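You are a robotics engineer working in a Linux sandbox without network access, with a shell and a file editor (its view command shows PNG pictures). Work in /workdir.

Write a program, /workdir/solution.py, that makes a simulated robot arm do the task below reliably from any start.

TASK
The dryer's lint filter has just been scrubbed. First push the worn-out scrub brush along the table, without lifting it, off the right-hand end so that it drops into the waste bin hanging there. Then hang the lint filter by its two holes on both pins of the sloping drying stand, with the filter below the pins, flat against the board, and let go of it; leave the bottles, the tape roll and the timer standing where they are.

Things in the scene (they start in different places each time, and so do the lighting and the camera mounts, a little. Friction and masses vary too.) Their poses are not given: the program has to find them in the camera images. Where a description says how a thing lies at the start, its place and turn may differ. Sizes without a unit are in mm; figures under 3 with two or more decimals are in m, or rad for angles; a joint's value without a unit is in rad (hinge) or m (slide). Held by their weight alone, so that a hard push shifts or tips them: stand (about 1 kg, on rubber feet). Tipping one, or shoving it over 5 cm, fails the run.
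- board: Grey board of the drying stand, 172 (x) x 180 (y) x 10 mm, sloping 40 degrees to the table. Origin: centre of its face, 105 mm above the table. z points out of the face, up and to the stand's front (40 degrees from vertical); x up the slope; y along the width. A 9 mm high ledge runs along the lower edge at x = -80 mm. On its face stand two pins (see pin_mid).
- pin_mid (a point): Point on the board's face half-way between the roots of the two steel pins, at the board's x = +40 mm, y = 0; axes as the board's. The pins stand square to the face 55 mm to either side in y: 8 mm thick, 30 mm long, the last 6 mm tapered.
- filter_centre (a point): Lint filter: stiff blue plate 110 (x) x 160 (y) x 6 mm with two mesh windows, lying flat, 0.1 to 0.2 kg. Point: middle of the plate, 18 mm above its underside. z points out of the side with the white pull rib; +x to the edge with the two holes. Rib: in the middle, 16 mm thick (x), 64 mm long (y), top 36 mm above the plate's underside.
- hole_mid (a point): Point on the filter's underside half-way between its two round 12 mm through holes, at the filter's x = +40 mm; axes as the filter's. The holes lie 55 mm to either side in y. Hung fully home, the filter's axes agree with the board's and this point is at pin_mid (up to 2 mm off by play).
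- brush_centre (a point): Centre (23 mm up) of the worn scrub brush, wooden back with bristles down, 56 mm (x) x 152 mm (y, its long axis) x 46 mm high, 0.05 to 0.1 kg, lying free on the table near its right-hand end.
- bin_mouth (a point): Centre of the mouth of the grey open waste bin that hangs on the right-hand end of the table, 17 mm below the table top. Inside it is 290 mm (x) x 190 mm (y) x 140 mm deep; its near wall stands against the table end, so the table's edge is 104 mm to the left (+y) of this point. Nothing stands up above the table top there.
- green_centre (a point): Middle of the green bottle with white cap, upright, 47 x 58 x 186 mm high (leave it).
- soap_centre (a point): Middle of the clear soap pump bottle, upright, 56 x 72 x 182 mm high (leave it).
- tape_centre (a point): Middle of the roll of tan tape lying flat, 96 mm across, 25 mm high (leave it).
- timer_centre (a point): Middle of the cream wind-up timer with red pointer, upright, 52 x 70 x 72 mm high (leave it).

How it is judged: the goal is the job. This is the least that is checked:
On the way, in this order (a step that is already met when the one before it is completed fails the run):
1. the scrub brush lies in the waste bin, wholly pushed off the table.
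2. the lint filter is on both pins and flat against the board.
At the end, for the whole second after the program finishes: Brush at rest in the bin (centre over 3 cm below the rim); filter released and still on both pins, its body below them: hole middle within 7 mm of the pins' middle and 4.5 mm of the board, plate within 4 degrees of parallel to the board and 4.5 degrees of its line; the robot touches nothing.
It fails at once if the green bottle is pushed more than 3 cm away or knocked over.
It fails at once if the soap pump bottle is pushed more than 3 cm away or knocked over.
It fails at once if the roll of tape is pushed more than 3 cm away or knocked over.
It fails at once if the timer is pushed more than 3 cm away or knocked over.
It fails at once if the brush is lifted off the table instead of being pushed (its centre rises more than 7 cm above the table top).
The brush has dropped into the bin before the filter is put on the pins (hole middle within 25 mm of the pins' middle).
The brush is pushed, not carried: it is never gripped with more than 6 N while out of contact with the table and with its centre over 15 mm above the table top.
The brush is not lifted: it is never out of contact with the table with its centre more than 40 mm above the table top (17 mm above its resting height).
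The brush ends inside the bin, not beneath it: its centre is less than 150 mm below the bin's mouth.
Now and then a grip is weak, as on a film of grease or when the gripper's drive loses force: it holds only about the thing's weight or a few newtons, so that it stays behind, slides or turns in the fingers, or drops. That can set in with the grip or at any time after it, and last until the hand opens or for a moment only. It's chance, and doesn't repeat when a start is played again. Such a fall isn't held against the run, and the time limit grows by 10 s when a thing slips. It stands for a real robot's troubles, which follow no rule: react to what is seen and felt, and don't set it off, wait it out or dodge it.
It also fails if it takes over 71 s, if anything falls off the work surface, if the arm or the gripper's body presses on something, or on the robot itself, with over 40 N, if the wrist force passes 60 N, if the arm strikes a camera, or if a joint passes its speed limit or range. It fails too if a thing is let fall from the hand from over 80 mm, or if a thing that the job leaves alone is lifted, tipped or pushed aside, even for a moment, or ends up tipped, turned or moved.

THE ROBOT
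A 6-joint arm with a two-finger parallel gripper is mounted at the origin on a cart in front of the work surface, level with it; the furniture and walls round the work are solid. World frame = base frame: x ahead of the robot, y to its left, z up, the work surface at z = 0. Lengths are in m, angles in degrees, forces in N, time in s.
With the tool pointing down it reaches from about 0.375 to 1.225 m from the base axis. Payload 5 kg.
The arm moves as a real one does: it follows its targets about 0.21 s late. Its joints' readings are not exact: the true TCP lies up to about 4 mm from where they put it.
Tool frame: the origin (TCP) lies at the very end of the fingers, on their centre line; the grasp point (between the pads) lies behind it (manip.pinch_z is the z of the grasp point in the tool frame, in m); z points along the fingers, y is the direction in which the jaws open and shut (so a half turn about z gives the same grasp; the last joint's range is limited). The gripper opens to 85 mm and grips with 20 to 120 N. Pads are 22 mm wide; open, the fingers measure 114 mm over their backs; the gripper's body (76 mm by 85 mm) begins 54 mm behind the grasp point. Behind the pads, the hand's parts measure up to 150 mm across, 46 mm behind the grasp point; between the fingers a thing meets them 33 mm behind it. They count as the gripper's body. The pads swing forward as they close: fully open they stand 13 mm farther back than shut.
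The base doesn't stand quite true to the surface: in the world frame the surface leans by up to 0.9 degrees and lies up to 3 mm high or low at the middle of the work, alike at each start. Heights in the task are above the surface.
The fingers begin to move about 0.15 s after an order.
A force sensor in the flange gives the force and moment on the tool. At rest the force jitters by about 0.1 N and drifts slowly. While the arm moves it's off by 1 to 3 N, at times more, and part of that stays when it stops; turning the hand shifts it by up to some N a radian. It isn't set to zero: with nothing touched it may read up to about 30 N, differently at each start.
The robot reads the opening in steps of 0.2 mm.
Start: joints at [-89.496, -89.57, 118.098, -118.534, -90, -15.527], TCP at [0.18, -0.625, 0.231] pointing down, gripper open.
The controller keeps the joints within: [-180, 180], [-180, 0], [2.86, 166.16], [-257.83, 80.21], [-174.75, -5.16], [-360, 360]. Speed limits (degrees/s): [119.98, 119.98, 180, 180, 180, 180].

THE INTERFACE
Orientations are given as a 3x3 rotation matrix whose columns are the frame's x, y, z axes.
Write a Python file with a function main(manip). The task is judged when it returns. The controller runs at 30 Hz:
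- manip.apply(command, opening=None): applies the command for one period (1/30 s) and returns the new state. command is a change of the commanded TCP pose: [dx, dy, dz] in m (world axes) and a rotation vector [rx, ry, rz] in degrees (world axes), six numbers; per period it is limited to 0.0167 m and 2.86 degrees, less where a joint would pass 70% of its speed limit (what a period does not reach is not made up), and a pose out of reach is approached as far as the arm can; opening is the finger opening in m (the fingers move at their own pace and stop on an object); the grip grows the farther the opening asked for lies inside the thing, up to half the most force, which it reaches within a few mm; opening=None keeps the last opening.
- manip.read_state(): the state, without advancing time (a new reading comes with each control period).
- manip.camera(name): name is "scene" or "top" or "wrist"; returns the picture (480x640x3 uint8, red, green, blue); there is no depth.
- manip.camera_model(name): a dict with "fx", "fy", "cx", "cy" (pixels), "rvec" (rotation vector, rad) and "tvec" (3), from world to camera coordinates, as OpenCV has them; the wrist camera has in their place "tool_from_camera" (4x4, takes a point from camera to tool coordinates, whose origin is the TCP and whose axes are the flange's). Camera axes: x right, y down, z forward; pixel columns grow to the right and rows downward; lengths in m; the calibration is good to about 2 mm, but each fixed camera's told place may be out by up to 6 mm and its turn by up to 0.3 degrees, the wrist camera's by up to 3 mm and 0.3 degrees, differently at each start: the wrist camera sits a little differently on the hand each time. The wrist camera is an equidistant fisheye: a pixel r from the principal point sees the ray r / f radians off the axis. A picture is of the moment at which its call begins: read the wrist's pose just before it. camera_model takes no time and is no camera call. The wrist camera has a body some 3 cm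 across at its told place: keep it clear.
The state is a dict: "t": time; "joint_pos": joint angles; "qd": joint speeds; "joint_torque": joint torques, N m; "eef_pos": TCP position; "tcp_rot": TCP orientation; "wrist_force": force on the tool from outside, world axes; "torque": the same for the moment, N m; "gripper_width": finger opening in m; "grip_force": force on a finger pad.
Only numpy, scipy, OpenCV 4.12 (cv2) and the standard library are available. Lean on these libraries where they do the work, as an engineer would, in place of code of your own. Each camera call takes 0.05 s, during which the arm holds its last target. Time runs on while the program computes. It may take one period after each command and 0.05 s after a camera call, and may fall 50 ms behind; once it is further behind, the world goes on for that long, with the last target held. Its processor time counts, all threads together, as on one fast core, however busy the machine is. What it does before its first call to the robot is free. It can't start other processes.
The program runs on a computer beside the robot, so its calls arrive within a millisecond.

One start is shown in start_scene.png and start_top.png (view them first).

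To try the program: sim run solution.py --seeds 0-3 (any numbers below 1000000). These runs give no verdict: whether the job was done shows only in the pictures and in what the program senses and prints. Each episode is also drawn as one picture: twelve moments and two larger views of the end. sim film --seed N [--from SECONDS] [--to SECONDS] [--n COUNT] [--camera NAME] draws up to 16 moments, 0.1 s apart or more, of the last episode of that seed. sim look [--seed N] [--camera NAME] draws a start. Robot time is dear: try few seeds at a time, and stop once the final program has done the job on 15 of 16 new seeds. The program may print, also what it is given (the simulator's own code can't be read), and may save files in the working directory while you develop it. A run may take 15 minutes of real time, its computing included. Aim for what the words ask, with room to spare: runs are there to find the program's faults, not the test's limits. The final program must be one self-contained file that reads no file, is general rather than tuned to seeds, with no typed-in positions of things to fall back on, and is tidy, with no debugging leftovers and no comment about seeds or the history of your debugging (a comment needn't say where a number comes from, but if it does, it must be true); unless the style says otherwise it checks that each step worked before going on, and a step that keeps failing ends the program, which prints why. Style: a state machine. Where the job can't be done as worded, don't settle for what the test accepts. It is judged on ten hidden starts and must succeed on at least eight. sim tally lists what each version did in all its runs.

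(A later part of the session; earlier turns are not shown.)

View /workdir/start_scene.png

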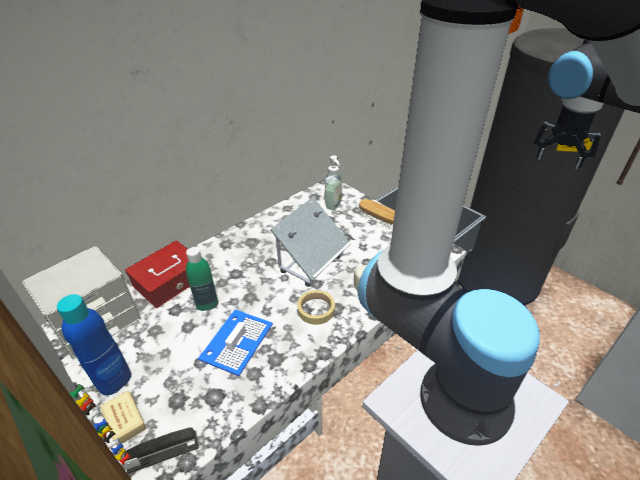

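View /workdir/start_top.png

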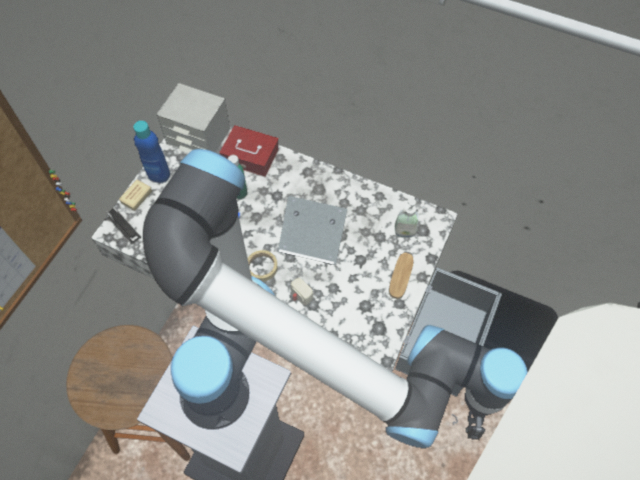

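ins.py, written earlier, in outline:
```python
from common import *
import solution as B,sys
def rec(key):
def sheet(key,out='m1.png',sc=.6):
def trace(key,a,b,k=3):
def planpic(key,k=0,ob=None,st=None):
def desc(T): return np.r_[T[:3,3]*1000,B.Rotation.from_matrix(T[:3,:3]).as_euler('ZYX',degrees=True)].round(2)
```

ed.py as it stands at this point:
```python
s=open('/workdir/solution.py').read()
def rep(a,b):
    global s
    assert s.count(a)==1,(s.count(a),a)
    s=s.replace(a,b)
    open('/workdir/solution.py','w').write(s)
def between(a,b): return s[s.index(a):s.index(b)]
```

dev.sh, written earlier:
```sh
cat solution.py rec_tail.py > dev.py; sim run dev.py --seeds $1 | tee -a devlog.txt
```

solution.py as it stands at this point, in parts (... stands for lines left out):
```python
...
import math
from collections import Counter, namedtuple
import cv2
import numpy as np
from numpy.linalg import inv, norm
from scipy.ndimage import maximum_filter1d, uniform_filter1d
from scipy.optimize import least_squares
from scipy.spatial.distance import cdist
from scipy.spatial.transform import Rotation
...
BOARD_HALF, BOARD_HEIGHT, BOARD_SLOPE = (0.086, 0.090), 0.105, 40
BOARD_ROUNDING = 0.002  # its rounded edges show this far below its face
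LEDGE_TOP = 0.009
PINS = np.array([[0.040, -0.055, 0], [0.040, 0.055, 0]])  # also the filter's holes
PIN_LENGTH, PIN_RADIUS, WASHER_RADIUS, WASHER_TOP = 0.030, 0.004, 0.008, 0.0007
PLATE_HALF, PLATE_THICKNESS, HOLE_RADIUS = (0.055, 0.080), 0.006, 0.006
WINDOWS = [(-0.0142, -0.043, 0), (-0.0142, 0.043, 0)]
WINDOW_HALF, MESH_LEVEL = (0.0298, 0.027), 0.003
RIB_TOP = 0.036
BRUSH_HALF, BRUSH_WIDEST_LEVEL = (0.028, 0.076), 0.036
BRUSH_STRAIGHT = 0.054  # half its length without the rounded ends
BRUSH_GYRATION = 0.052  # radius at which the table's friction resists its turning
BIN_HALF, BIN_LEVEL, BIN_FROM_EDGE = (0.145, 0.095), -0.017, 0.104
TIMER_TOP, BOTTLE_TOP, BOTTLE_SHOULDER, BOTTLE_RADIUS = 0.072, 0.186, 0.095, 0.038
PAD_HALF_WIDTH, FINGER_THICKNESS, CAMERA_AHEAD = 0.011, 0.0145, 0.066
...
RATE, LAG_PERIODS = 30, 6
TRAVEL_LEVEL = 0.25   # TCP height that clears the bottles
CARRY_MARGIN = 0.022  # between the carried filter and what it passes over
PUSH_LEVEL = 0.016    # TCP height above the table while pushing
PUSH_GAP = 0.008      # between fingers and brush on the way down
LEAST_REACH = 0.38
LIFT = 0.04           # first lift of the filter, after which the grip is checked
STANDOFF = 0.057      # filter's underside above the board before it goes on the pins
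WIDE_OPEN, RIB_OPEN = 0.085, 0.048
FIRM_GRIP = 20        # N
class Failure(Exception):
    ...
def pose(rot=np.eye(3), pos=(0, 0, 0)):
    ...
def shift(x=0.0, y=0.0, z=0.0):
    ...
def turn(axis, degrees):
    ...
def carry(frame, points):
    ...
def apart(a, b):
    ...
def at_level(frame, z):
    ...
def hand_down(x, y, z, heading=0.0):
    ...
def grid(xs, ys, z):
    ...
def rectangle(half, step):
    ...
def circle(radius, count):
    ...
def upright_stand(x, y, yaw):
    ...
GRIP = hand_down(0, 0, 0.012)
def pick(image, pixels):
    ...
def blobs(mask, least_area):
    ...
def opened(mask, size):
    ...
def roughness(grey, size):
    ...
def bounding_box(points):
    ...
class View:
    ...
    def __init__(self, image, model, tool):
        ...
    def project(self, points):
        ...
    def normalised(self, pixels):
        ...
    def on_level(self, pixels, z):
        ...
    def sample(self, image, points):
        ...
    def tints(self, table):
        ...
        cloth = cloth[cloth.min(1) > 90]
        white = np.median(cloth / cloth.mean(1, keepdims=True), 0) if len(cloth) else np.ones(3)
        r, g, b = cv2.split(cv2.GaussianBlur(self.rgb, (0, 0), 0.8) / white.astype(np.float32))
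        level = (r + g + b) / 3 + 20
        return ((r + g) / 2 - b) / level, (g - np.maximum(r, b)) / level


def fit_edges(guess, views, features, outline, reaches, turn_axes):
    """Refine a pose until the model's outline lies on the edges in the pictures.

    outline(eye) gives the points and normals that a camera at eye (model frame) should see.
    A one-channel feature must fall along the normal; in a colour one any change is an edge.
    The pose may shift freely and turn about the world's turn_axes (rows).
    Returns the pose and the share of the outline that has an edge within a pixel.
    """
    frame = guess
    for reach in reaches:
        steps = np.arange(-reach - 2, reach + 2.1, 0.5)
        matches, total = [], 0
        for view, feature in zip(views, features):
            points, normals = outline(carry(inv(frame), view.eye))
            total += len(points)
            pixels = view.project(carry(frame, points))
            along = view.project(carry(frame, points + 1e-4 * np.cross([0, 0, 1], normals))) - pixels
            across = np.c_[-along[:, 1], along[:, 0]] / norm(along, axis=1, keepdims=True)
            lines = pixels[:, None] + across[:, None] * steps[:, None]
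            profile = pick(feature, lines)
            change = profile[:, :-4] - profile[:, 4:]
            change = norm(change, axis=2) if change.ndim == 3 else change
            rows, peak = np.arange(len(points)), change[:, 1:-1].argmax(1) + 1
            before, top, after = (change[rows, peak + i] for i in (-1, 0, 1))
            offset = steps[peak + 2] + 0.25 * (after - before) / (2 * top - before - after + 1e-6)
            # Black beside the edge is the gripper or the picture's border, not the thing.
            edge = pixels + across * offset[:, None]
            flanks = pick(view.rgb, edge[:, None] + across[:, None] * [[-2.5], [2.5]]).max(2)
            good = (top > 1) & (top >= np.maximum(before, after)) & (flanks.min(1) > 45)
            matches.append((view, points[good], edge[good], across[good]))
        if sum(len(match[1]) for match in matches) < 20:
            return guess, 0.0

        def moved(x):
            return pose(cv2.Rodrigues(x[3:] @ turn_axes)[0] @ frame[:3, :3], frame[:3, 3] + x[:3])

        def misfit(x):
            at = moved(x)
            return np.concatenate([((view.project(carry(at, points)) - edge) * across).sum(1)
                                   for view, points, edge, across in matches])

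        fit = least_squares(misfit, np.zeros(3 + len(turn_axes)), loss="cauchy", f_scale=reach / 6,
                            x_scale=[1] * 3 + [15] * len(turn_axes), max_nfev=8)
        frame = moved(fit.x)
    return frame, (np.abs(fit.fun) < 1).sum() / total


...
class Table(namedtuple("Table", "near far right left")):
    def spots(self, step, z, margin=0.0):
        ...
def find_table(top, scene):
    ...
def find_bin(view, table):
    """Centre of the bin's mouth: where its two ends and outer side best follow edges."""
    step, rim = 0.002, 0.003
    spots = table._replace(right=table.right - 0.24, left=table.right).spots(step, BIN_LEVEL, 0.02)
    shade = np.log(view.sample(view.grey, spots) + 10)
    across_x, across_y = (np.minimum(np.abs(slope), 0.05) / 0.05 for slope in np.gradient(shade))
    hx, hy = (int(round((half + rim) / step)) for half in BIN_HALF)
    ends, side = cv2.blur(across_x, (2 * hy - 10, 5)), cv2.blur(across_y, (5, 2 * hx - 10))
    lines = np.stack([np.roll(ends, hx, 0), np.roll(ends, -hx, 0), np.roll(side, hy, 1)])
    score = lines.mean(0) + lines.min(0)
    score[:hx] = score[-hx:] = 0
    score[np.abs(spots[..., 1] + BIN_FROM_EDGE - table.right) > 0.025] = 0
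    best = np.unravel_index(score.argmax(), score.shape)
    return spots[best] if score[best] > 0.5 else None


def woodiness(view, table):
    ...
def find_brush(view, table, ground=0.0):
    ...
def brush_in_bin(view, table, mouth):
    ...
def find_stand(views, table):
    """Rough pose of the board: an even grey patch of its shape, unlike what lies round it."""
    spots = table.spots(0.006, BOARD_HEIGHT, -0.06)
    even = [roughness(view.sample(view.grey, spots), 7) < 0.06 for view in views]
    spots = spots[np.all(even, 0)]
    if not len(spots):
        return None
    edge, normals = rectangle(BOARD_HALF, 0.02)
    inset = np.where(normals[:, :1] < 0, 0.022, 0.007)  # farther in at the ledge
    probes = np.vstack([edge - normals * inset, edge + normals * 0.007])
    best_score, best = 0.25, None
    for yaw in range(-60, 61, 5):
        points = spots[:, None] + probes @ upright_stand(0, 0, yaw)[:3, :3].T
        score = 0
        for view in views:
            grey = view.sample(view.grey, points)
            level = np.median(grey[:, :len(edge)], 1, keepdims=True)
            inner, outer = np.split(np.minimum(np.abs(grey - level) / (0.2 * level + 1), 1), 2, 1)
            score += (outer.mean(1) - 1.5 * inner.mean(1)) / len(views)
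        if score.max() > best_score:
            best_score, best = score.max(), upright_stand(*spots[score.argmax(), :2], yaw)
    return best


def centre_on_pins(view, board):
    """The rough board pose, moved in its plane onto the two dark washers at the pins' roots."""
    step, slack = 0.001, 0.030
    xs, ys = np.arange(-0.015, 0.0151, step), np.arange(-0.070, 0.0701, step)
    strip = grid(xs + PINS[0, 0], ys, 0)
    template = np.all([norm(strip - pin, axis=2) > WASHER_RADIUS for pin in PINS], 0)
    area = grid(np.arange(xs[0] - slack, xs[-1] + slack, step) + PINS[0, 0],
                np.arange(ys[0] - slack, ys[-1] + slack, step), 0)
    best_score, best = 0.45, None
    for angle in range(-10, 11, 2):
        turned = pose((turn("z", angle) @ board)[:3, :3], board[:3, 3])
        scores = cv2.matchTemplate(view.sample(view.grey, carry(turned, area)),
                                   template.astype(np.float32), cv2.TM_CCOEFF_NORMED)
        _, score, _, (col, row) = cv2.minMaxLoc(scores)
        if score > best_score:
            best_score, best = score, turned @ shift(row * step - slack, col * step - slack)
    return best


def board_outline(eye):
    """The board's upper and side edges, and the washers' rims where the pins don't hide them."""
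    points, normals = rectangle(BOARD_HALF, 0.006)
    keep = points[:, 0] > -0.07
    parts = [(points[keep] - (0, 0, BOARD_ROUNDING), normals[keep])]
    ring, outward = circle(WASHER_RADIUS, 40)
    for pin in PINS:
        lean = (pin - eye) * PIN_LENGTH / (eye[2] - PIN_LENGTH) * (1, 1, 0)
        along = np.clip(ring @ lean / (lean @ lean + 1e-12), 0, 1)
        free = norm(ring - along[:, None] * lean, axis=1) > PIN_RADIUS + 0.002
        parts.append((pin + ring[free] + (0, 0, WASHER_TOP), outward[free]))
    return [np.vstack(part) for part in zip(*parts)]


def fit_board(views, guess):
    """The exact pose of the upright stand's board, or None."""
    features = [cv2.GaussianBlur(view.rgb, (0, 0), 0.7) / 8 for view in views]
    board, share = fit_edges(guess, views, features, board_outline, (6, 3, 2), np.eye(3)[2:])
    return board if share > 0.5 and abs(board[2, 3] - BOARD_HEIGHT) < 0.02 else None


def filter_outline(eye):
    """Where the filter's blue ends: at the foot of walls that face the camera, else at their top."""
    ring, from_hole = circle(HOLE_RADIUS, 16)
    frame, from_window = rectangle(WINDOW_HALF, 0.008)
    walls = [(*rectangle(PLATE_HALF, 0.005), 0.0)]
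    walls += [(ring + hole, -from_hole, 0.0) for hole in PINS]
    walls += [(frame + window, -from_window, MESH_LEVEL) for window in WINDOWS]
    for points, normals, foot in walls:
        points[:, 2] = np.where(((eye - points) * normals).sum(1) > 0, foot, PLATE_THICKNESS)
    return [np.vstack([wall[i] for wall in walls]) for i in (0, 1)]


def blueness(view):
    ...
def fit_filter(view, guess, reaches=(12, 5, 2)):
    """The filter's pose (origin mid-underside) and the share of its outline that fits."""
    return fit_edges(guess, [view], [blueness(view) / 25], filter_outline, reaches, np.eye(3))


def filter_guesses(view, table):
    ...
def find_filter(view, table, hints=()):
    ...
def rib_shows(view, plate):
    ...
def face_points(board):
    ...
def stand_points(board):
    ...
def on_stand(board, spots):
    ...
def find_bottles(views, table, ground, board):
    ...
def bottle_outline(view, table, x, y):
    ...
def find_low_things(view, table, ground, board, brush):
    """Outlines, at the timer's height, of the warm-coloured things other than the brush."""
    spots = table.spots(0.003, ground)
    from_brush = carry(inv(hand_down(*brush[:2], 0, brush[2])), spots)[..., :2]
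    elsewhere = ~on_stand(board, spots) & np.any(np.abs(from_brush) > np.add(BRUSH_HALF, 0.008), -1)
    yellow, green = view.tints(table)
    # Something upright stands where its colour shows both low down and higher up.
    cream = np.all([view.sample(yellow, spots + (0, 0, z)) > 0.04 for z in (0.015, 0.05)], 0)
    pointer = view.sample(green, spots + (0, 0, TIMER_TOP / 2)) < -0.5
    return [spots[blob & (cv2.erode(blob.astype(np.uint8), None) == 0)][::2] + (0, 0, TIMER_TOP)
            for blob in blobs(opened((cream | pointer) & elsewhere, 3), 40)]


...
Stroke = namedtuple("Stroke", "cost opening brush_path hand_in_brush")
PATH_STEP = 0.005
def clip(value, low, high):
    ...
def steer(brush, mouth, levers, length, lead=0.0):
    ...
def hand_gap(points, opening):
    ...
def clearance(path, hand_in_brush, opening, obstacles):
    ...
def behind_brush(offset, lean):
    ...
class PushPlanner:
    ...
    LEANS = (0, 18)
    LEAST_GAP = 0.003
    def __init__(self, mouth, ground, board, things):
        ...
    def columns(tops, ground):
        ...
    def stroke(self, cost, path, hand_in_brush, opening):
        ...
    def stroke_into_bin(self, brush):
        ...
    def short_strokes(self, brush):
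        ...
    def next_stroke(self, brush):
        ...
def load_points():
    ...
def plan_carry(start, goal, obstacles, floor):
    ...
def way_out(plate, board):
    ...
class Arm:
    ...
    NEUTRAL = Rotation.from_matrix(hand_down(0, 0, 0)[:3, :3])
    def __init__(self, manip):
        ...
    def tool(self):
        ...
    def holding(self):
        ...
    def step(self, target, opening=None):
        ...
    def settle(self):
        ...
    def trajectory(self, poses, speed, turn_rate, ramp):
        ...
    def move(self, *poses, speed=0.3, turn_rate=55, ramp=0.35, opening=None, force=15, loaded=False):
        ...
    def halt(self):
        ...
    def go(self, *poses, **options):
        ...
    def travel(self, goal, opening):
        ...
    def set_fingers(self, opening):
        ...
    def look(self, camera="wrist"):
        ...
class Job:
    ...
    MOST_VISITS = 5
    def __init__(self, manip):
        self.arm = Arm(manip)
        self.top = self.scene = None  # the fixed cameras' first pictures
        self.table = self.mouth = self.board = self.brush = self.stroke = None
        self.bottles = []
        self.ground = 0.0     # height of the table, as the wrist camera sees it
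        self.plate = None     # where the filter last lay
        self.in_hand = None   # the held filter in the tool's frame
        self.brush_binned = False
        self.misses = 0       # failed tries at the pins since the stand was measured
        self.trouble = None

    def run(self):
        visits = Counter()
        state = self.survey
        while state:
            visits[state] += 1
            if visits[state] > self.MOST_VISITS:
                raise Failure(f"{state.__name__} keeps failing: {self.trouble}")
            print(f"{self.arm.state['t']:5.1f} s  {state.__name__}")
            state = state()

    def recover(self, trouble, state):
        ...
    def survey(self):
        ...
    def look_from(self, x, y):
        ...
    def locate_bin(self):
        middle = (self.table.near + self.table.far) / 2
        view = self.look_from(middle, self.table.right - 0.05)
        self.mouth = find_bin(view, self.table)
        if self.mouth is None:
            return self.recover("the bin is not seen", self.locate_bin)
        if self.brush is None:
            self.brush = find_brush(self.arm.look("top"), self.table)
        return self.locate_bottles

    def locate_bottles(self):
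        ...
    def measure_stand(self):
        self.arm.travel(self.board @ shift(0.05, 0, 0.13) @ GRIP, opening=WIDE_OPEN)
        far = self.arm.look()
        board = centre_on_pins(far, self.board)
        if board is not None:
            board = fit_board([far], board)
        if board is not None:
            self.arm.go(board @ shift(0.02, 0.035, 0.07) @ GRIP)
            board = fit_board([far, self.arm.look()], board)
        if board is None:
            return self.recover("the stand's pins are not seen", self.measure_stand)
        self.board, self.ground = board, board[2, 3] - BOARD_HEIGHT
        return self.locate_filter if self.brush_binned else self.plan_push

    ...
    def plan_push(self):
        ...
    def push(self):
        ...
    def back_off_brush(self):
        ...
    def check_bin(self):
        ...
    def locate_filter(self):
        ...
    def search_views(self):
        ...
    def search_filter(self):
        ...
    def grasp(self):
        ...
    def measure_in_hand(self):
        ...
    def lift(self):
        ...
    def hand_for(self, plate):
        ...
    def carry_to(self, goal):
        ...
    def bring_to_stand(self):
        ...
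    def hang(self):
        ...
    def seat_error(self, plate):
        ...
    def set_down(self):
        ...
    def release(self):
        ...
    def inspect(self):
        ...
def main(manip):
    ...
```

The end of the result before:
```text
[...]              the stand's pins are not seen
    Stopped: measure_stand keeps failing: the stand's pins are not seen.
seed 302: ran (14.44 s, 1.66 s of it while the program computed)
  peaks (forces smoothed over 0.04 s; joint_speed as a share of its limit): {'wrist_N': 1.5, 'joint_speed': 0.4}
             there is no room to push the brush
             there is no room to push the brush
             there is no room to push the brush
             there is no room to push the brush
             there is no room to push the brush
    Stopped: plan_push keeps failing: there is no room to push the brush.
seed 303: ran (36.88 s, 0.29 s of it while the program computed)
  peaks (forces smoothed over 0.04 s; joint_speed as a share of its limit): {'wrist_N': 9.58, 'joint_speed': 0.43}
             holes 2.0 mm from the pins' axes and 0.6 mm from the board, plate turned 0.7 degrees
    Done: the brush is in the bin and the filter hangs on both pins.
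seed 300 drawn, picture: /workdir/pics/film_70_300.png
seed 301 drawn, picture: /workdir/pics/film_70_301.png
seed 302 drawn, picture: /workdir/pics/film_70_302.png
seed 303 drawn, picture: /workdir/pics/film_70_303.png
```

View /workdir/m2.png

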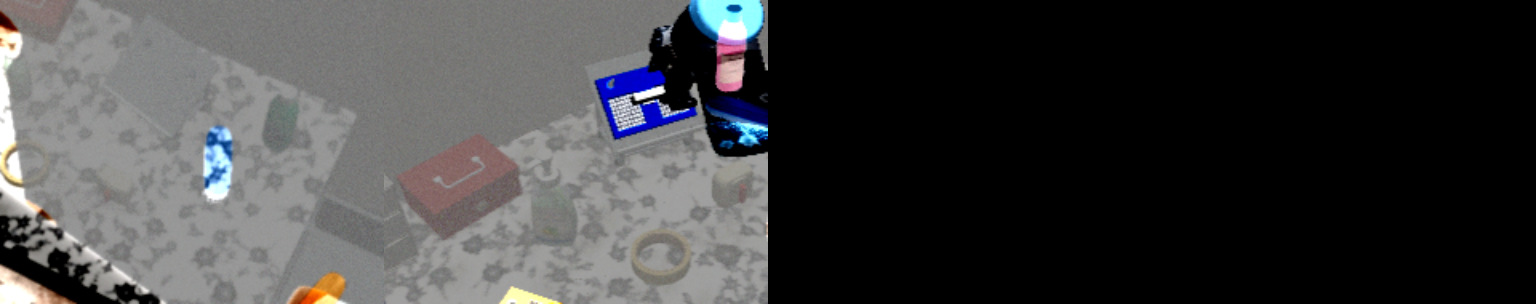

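```bash
cd /workdir; sh dev.sh 301,302 | grep -E 'key' | tee k.txt; cat > t13.py <<'E'
from ins import *
ks=[int(l.split()[1]) for l in open('k.txt')]
o=[]
P,S,PL,V=rec(ks[0]); tb=B.find_table(V[0],V[1]); b=B.find_stand(V[:2],tb); print(tb,desc(b))
ol=lambda b:B.carry(b,np.vstack([B.rectangle(B.BOARD_HALF,.005)[0],B.PINS]))
c=B.centre_on_pins(V[4],b); print('pins',None if c is None else desc(c))
o+=[draw(V[0],ol(b)),draw(V[1],ol(b)),draw(V[4],ol(b if c is None else c))]
if c is not None:
    f,sh=B.fit_edges(c,V[4:5],[cv2.GaussianBlur(V[4].rgb,(0,0),.7)/8],B.board_outline,(6,3,2),np.eye(3)[2:]); print(desc(f),sh)
P,S,PL,V=rec(ks[1]); tb=B.find_table(V[0],V[1]); b=B.find_stand(V[:2],tb); b=B.fit_board(V[4:6],B.fit_board([V[4]],B.centre_on_pins(V[4],b)));g=b[2,3]-.105
x,y,_=min([r.mean(0) for r in B.find_bottles([V[0]],tb,0,b)],key=lambda c:c[1])
r=B.bottle_outline(V[3],tb,x,y); br=B.find_brush(V[6],tb,g); low=B.find_low_things(V[6],tb,g,b,br); print(desc(b),br*[1e3,1e3,1],None if r is None else B.bounding_box(r),[(len(l),l.mean(0)) for l in low])
th=np.vstack(([] if r is None else [r])+low)
o+=[draw(V[0],ol(b)),draw(V[3],th*[1,1,0]),draw(V[6],np.vstack([th,B.stand_points(b)])*[1,1,0])]
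cv2.imwrite('m1.png',mont(o,3))
E
python3 t13.py
```

View /workdir/m1.png

```text
    key 254427
    key 289190
Table(near=np.float64(0.29400000000000015), far=np.float64(0.8300000000000006), right=np.float64(-0.4159999999999995), left=np.float64(0.5160000000000013)) [672.  28. 105.  15. -40.   0.]
pins None
[581.08 -71.57 101.54   1.88 -40.     0.  ] [ 447.14 -323.26  -10.78] (array([ 0.67, -0.31]), array([0.06, 0.07]), 180.0) [(60, array([ 0.83, -0.11,  0.07])), (43, array([ 0.42, -0.14,  0.07])), (60, array([ 0.79, -0.39,  0.07])), (32, array([ 0.47, -0.41,  0.07])), (13, array([ 0.32, -0.41,  0.07]))]
```

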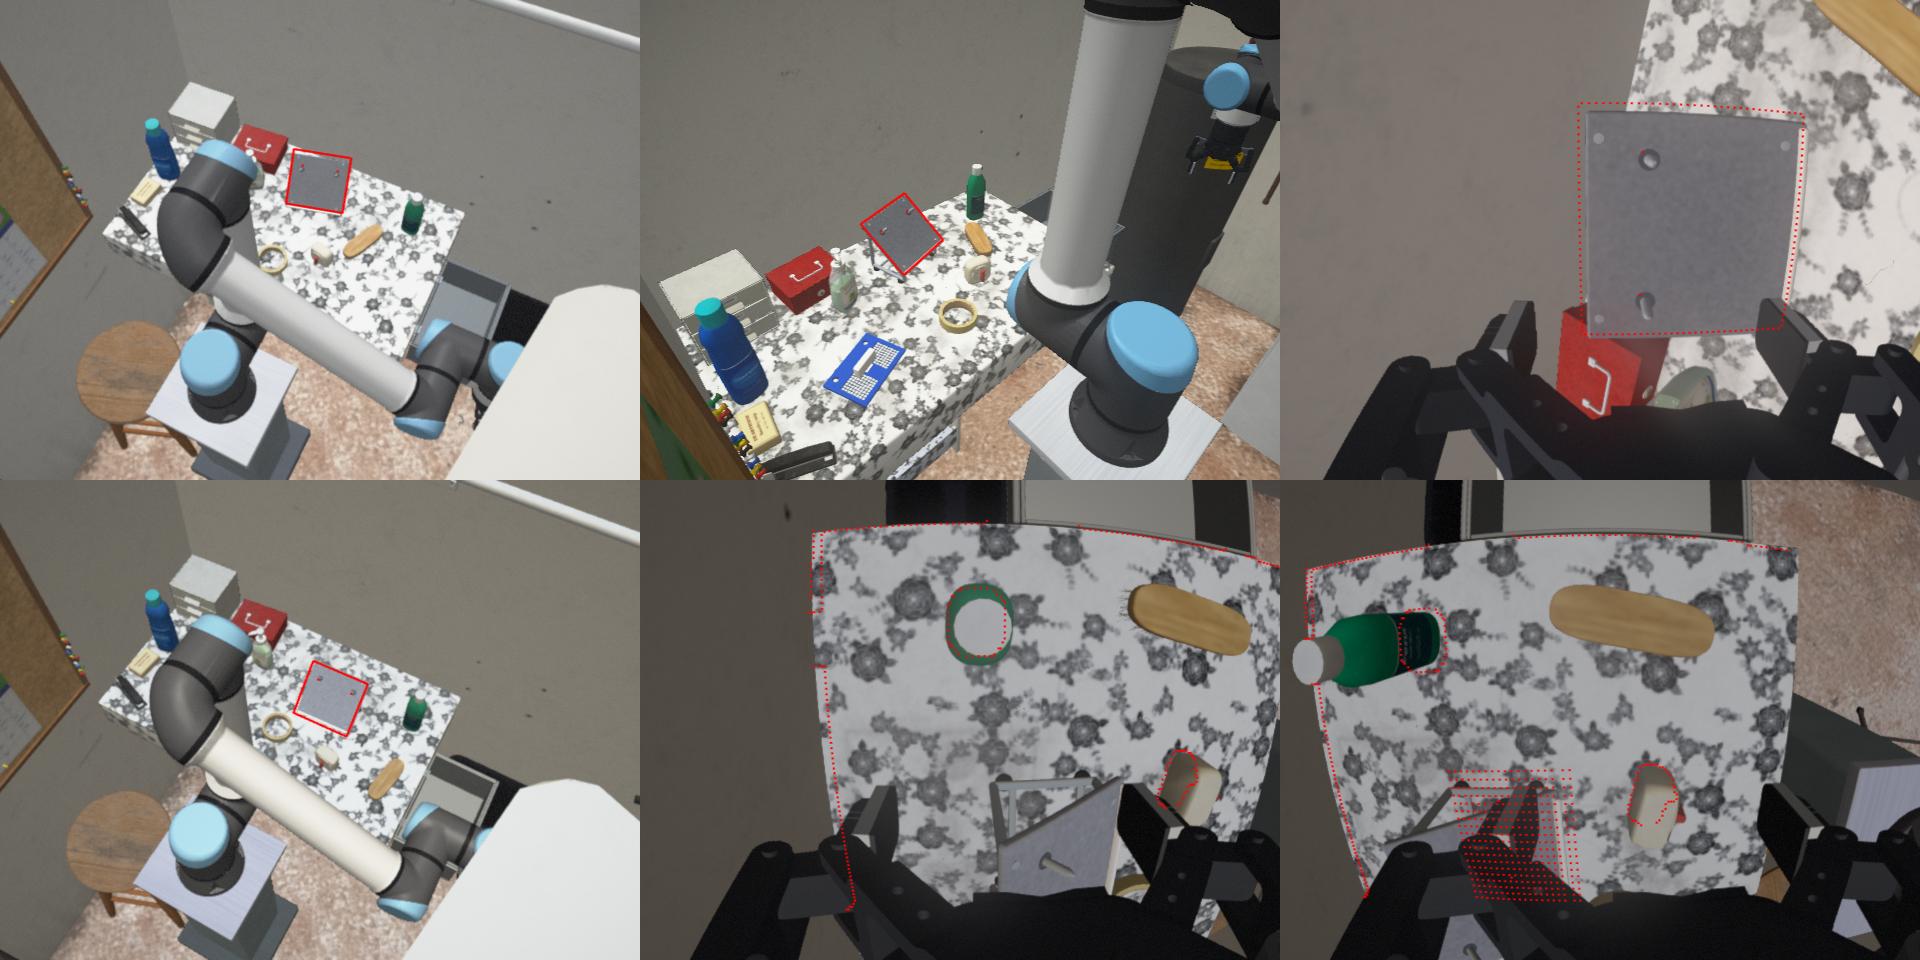

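```bash
cd /workdir; python3 - <<'E'
from ed import *
rep('''    template = np.all([norm(strip - pin, axis=2) > WASHER_RADIUS for pin in PINS], 0)
''','''    template = np.any([norm(strip - pin, axis=2) < WASHER_RADIUS for pin in PINS], 0)
    # The washers are darker than the board, the pins on them darker or lighter, as the light falls.
    level = np.median(view.sample(view.grey, face_points(board)))
    unlike = np.minimum(np.abs(cv2.GaussianBlur(view.grey, (0, 0), 0.7) - level), 0.15 * level)
''')
rep("view.sample(view.grey, carry(turned, area))","view.sample(unlike.astype(np.float32), carry(turned, area))")
rep("onto the two dark washers at the pins' roots","onto the two pins and the washers at their roots")
rep("    spots = table.spots(0.003, ground)\n    from_brush","    spots = table.spots(0.003, ground, -0.035)\n    from_brush")
E
cat > t14.py <<'E'
from ins import *
import os
o=[];o2=[]
for f in sorted(glob.glob('d/r*')):
    key=int(f[3:-4]); P,S,PL,V=rec(key); tb=B.find_table(V[0],V[1]); b0=B.find_stand(V[:2],tb)
    W=[v for v in V if v.fisheye and v.tool[2,2]>-.85][:2]
    sc=[]; mt=cv2.matchTemplate
    def spy(*a): r=mt(*a); sc.append(r.max()); return r
    B.cv2.matchTemplate=spy; c=B.centre_on_pins(W[0],b0); B.cv2.matchTemplate=mt
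    if c is None: print(key,'NONE',max(sc)); continue
    fe=lambda vs,g:B.fit_edges(g,vs,[cv2.GaussianBlur(v.rgb,(0,0),.7)/8 for v in vs],B.board_outline,(6,3,2),np.eye(3)[2:])
    b1,s1=fe(W[:1],c); b,s2=fe(W,b1); g=b[2,3]-.105
    lv=np.median(W[0].sample(W[0].grey,B.face_points(b))); wa=np.median(W[0].sample(W[0].grey,B.carry(b,B.PINS[0]+B.circle(.0063,20)[0])[None]))
    v=[v for v in V if v.fisheye and v.tool[2,2]<-.99 and (br:=B.find_brush(v,tb,g)) is not None and abs(v.tool[1,3]-br[1]-.068)<.02 and abs(v.tool[0,3]-br[0])<.025 and v.tool[2,3]>.2]
    ex=''
    if v:
        v=v[0]; br=B.find_brush(v,tb,g); low=B.find_low_things(v,tb,g,b,br); y=v.sample(v.tints(tb)[0],tb.spots(.003,0,-.04)[:,:70])
        ex=str([(len(l),*(l.mean(0)[:2]*100).round().astype(int).tolist()) for l in low])+' y50,85 %s'%np.percentile(y[y!=0],[50,85]).round(3).tolist()
        o2.append(cv2.resize(draw(v,np.vstack(low+[np.zeros((1,3))])*[1,1,0]),None,fx=.5,fy=.5,interpolation=3))
    print(key,'ncc %.2f shares %.2f %.2f'%(max(sc),s1,s2),'d',desc(B.inv(b)@c)[:2],desc(B.inv(b)@b1)[:3],'contrast %.2f'%(wa/lv),ex)
    px=W[0].project(B.carry(b,[.04,0,0])).astype(int)
    o.append(draw(W[0],B.carry(b,B.board_outline(B.carry(B.inv(b),W[0].eye))[0][::3]),sc=2)[px[1]*2-230:px[1]*2+230,px[0]*2-130:px[0]*2+50] if px[1]>115 else np.zeros((460,180,3),'u1'))
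cv2.imwrite('m1.png',mont(o,10)); cv2.imwrite('m2.png',mont(o2,5))
E
python3 t14.py
```

View /workdir/m1.png

View /workdir/m2.png

```text
251997 ncc 0.84 shares 0.81 0.81 d [ 0.19 -0.78] [0.19 0.04 0.42] contrast 0.52 [(61, 73, 21), (64, 43, 1), (53, 70, -30), (35, 69, -9), (32, 69, -5), (19, 69, -1)] y50,85 [-0.002, 0.081]
254427 ncc 0.81 shares 0.57 0.57 d [1.63 0.24] [-0.02 -0.03  0.17] contrast 0.84 
255741 ncc 0.86 shares 0.75 0.76 d [0.88 0.23] [ 0.32 -0.02  0.11] contrast 0.62 [(66, 75, 25), (62, 45, 2), (14, 50, 9)] y50,85 [0.001, 0.011]
257869 ncc 0.85 shares 0.87 0.85 d [0.7  0.01] [0.32 0.02 0.39] contrast 0.64 [(45, 45, -6), (26, 78, 21), (37, 74, -26), (26, 74, -22), (14, 43, 12)] y50,85 [0.002, 0.032]
258247 ncc 0.83 shares 0.91 0.90 d [ 0.18 -0.68] [0.18 0.11 0.6 ] contrast 0.55 [(62, 43, -1)] y50,85 [-0.001, 0.005]
261624 ncc 0.85 shares 0.86 0.84 d [ 0.68 -0.85] [ 0.3  -0.14  0.07] contrast 0.61 [(64, 75, 24), (43, 44, -8)] y50,85 [0.001, 0.012]
261658 ncc 0.82 shares 0.81 0.84 d [ 0.42 -0.71] [ 0.38 -0.03  0.77] contrast 0.56 [(84, 72, -33), (46, 46, -9)] y50,85 [0.001, 0.067]
262306 ncc 0.84 shares 0.81 0.85 d [ 0.2  -0.05] [ 0.32 -0.06  0.65] contrast 0.57 [(47, 77, 23), (40, 43, -3), (14, 41, 7)] y50,85 [0.0, 0.005]
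263918 ncc 0.80 shares 0.86 0.84 d [ 0.24 -0.98] [0.29 0.08 0.61] contrast 0.62 [(46, 41, -11), (31, 72, 21), (22, 73, -26)] y50,85 [0.0, 0.024]
266354 ncc 0.81 shares 0.85 0.84 d [ 0.77 -0.58] [ 0.25 -0.07  0.55] contrast 0.65 [(31, 36, -17), (30, 70, -31), (17, 71, -35)] y50,85 [0.001, 0.049]
266547 ncc 0.83 shares 0.82 0.85 d [ 0.4  -0.17] [0.05 0.2  0.17] contrast 0.54 [(45, 40, -11), (36, 70, -31), (20, 71, -34)] y50,85 [0.001, 0.015]
266819 ncc 0.82 shares 0.95 0.92 d [ 0.27 -0.42] [ 0.3  -0.07  0.51] contrast 0.59 [(22, 47, -3)] y50,85 [0.001, 0.013]
268744 ncc 0.84 shares 0.84 0.82 d [0.05 0.1 ] [ 0.13 -0.02  0.31] contrast 0.65 [(43, 44, -4)] y50,85 [-0.001, 0.002]
271696 ncc 0.77 shares 0.86 0.82 d [ 0.78 -1.11] [ 0.32 -0.02  0.62] contrast 0.66 [(46, 42, -9), (43, 57, 14)] y50,85 [0.0, 0.005]
272261 ncc 0.79 shares 0.83 0.85 d [ 1.03 -1.34] [ 0.04 -0.01  0.37] contrast 0.57 [(44, 44, -4), (28, 76, -30), (14, 60, 23), (15, 45, 7)] y50,85 [0.002, 0.017]
287477 ncc 0.81 shares 0.89 0.90 d [0.4  0.28] [ 0.01 -0.08  0.11] contrast 0.65 [(55, 72, 22), (45, 43, -6), (12, 42, 7)] y50,85 [0.0, 0.004]
287657 ncc 0.75 shares 0.82 0.81 d [-1.17  0.57] [0.1  0.11 0.44] contrast 0.55 [(55, 41, -6), (13, 45, 2)] y50,85 [0.001, 0.017]
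289190 ncc 0.81 shares 0.86 0.87 d [-0.12  0.58] [ 0.14 -0.04  0.93] contrast 0.65 [(44, 42, -14)] y50,85 [0.001, 0.004]
294591 ncc 0.81 shares 0.91 0.86 d [-0.25  0.09] [ 0.04 -0.1   0.37] contrast 0.59 [(42, 45, -7), (29, 78, 22), (15, 41, 8)] y50,85 [0.0, 0.005]
```

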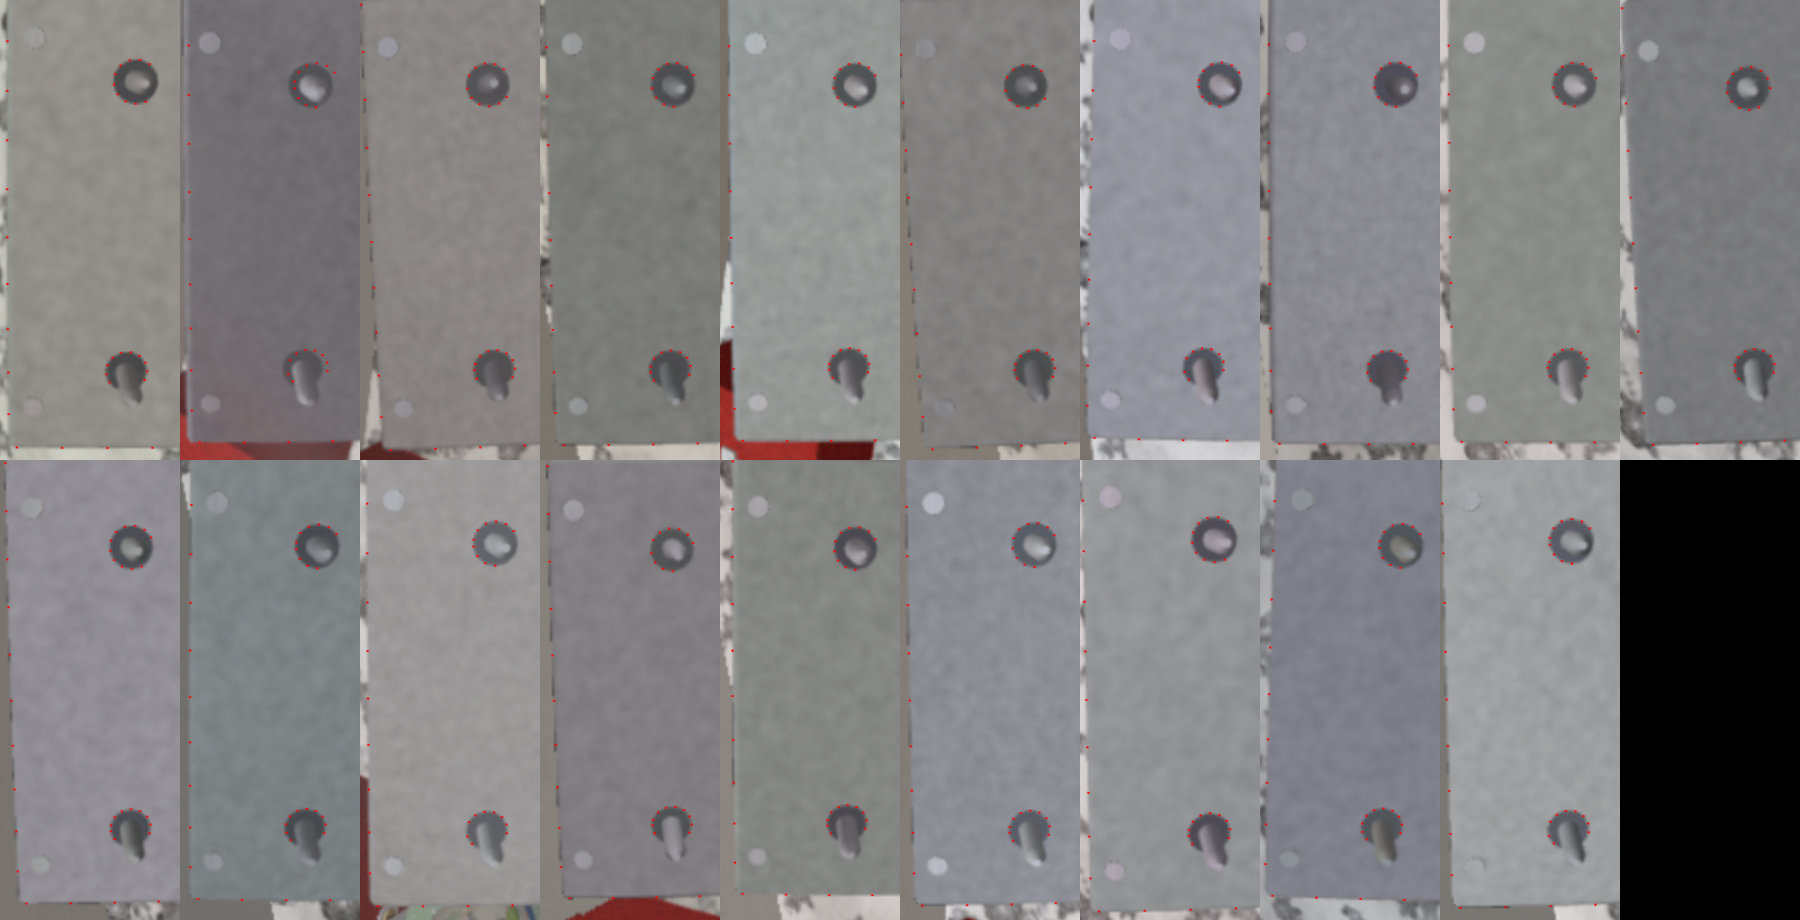

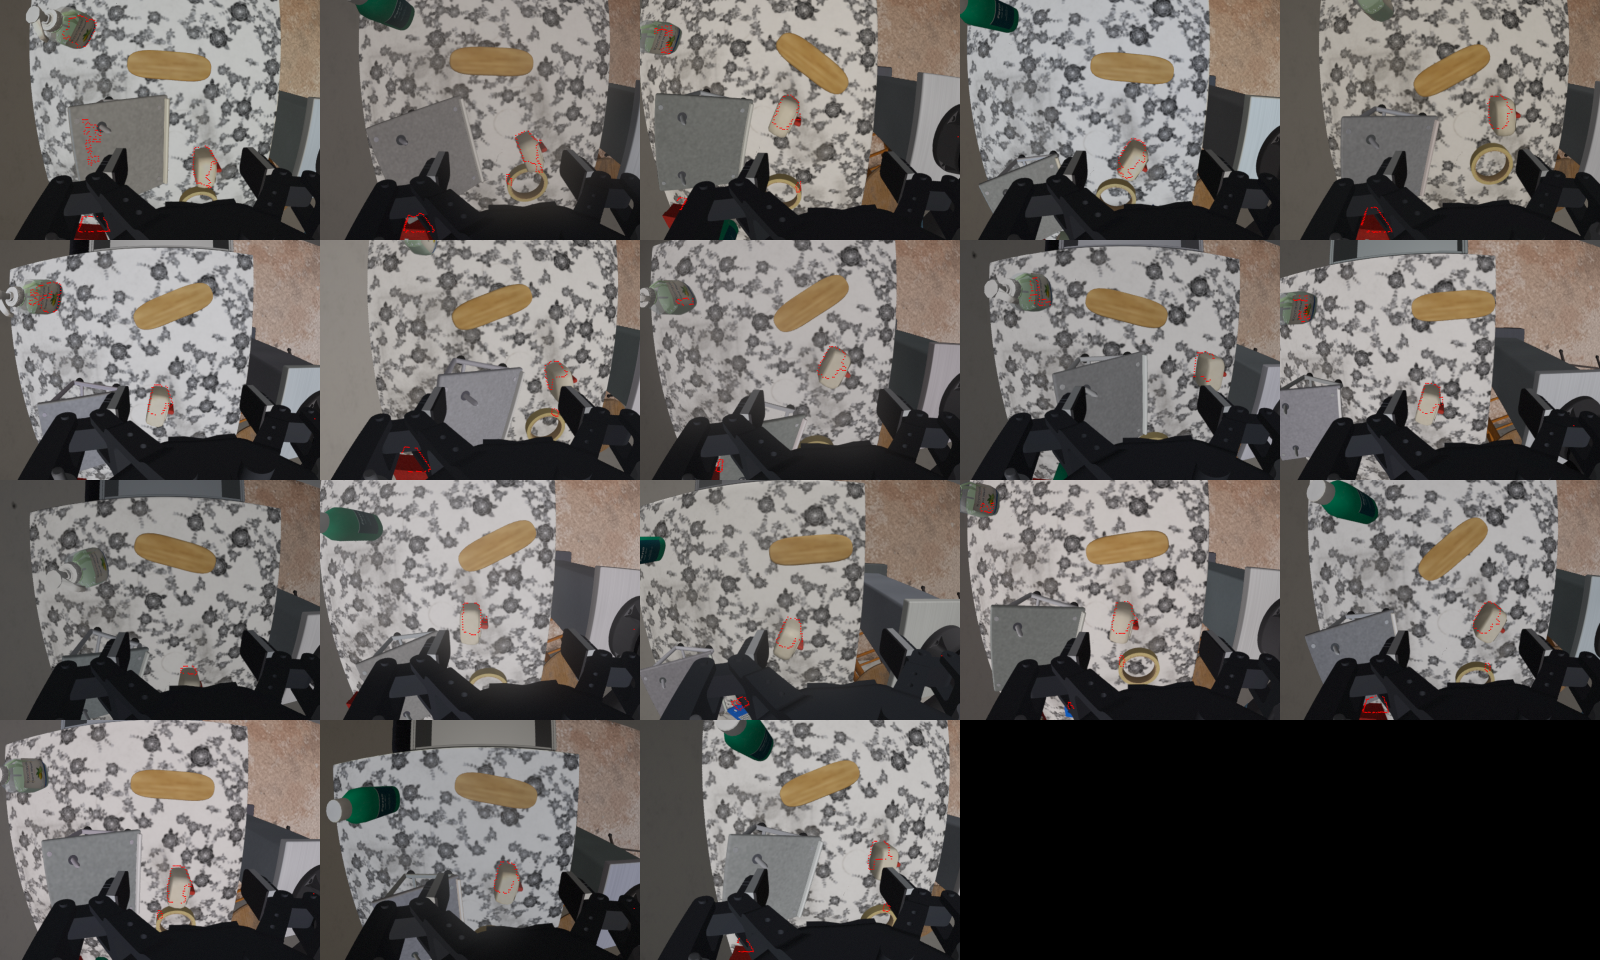

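```bash
cd /workdir; python3 - <<'E'
from ed import *
rep("def fit_edges(guess, views, features, outline, reaches, turn_axes):","def fit_edges(guess, cues, reaches, turn_axes):")
rep('''    outline(eye) gives the points and normals that a camera at eye (model frame) should see.
    A one-channel feature must fall along the normal; in a colour one any change is an edge.
''','''    A cue is (view, feature image, outline), and outline(eye) gives the points and normals that a
    camera at eye (model frame) should see.
    A one-channel feature must fall along the normal; in a colour one any change is an edge.
''')
rep("for view, feature in zip(views, features):","for view, feature, outline in cues:")
rep("flanks.min(1) > 45","flanks.min(1) > 40")
rep(between("def board_outline","def filter_outline"),'''def board_outline(_eye):
    """The board's upper and side edges."""
    points, normals = rectangle(BOARD_HALF, 0.006)
    keep = points[:, 0] > -0.07
    return points[keep] - (0, 0, BOARD_ROUNDING), normals[keep]


def washer_outline(eye):
    """The washers' rims, where the pins don't hide them."""
    ring, outward = circle(WASHER_RADIUS, 40)
    parts = []
    for pin in PINS:
        lean = (pin - eye) * PIN_LENGTH / (eye[2] - PIN_LENGTH) * (1, 1, 0)
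        along = np.clip(ring @ lean / (lean @ lean + 1e-12), 0, 1)
        free = norm(ring - along[:, None] * lean, axis=1) > PIN_RADIUS + 0.002
        parts.append((pin + ring[free] + (0, 0, WASHER_TOP), outward[free]))
    return [np.vstack(part) for part in zip(*parts)]


def fit_board(views, guess):
    """The exact pose of the upright stand's board, or None."""
    cues = []
    for view in views:
        level = float(np.median(view.sample(view.grey, face_points(guess))))
        darkness = np.maximum(1.05 * level - cv2.GaussianBlur(view.grey, (0, 0), 0.7), 0)
        cues += [(view, cv2.GaussianBlur(view.rgb, (0, 0), 0.7) / 8, board_outline),
                 (view, darkness / 4, washer_outline)]
    board, share = fit_edges(guess, cues, (4, 3, 2), np.eye(3)[2:])
    return board if share > 0.55 and abs(board[2, 3] - BOARD_HEIGHT) < 0.02 else None


''')
rep("fit_edges(guess, [view], [blueness(view) / 25], filter_outline, reaches","fit_edges(guess, [(view, blueness(view) / 25, filter_outline)], reaches")
rep('''        self.trouble = None

    def run(self):
        visits = Counter()
''','''        self.trouble = None
        self.visits = Counter()

    def run(self):
''')
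rep('''            visits[state] += 1
            if visits[state] >''','''            self.visits[state] += 1
            if self.visits[state] >''')
rep('''        middle = (self.table.near + self.table.far) / 2
        view = self.look_from(middle, self.table.right - 0.05)
''','''        retries = self.visits[self.locate_bin] - 1  # each from another place
        middle = (self.table.near + self.table.far) / 2
        view = self.look_from(middle - 0.03 * retries, self.table.right - 0.05)
''')
rep('''        self.arm.travel(self.board @ shift(0.05, 0, 0.13) @ GRIP, opening=WIDE_OPEN)
''','''        retries = self.visits[self.measure_stand] - 1  # each from another place
        self.arm.travel(self.board @ shift(0.05, 0.012 * retries, 0.13 - 0.008 * retries) @ GRIP, opening=WIDE_OPEN)
''')
E
cat > t15.py <<'E'
from ins import *
src=open('solution.py').read().replace("return spots[best] if score[best] > 0.5 else None","return spots[best],score[best],np.where(np.abs(spots[...,0]-spots[best][0])>.02,score,0).max()").replace("    return best\n\n\ndef centre_on","    return best,best_score\n\n\ndef centre_on")
X={}; exec(src,X)
fe=B.fit_edges; sh=[]
def spy(*a): r=fe(*a); sh.append(r[1]); return r
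B.fit_edges=spy; o=[]
for f in sorted(glob.glob('d/r*')):
    key=int(f[3:-4]); P,S,PL,V=rec(key); tb=B.find_table(V[0],V[1]); b0,ss=X['find_stand'](V[:2],tb)
    W=[v for v in V if v.fisheye and v.tool[2,2]>-.85][:2]; sh.clear()
    b1=B.fit_board(W[:1],B.centre_on_pins(W[0],b0)); b=B.fit_board(W,b1); s=np.round(sh,2)
    w=[v for v in V if v.fisheye][-1]; fl=B.find_filter(w,tb,[b]); m,s1,s2=X['find_bin'](V[2],tb)
    print(key,'stand %.2f'%ss,s,'final',None if fl is None else desc(B.inv(b)@fl)[:4],'bin',(m[:2]*1e3).round(),'%.2f/%.2f'%(s1,s2),'elbow %.0f'%max(x['joint_pos'][2] for x in S))
    if key==254427: cv2.imwrite('m1.png',draw(W[0],B.carry(b,B.washer_outline(B.carry(B.inv(b),W[0].eye))[0][::2]),sc=3)[300:1050,880:1400])
E
python3 t15.py; awk 'length>118{print FNR": "length}' solution.py
```

View /workdir/m1.png

```text
251997 stand 0.61 [0.81 0.81] final [-1.87 -0.11 -0.07 -0.04] bin [ 500. -520.] 1.59/1.24 elbow 156
254427 stand 0.45 [0.84 0.85] final None bin [ 516. -516.] 1.34/1.13 elbow 143
255741 stand 0.62 [0.75 0.76] final [-1.95 -0.5   0.54 -0.02] bin [ 500. -518.] 1.67/0.98 elbow 148
257869 stand 0.67 [0.87 0.85] final [-1.93 -0.13  0.41 -0.05] bin [ 518. -516.] 1.64/1.17 elbow 155
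258247 stand 0.73 [0.91 0.9 ] final None bin [ 514. -516.] 1.75/1.31 elbow 152
261624 stand 0.52 [0.86 0.84] final [-1.26 -0.39 -0.16  0.17] bin [ 496. -496.] 1.08/1.06 elbow 150
261658 stand 0.71 [0.81 0.84] final [-1.65 -0.05 -0.09 -0.03] bin [ 466. -520.] 1.57/1.09 elbow 155
262306 stand 0.65 [0.81 0.85] final [-2.09 -0.04 -0.05 -0.04] bin [ 486. -520.] 1.60/0.83 elbow 155
263918 stand 0.64 [0.86 0.84] final [-2.08  0.16  0.53 -0.02] bin [ 498. -516.] 1.60/1.02 elbow 158
266354 stand 0.67 [0.86 0.86] final [-1.97 -0.14  0.27 -0.08] bin [ 512. -522.] 1.51/1.34 elbow 159
266547 stand 0.65 [0.82 0.85] final [-2.    0.34  0.32 -0.03] bin [ 480. -518.] 1.69/1.06 elbow 150
266819 stand 0.56 [0.95 0.92] final [-1.52 -0.06  0.05  0.03] bin [ 572. -500.] 1.07/1.01 elbow 150
268744 stand 0.63 [0.83 0.82] final [-2.52 -0.33  0.97 -0.03] bin [ 504. -518.] 1.50/0.99 elbow 161
271696 stand 0.51 [0.86 0.82] final [-2.27  0.11  0.13 -0.01] bin [ 486. -524.] 1.75/0.94 elbow 150
272261 stand 0.52 [0.84 0.87] final [-1.94 -0.02  0.15 -0.02] bin [ 470. -514.] 1.45/1.08 elbow 154
287477 stand 0.42 [0.89 0.91] final [-2.07 -0.11  0.89 -0.1 ] bin [ 490. -518.] 1.70/1.11 elbow 149
287657 stand 0.64 [0.81 0.81] final [-1.95  0.12  0.    0.05] bin [ 520. -526.] 1.53/1.19 elbow 159
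289190 stand 0.76 [0.86 0.88] final None bin [ 472. -514.] 1.74/1.01 elbow 155
294591 stand 0.56 [0.9  0.85] final [-2.01 -0.13 -0.06 -0.03] bin [ 498. -528.] 1.62/1.29 elbow 147
```

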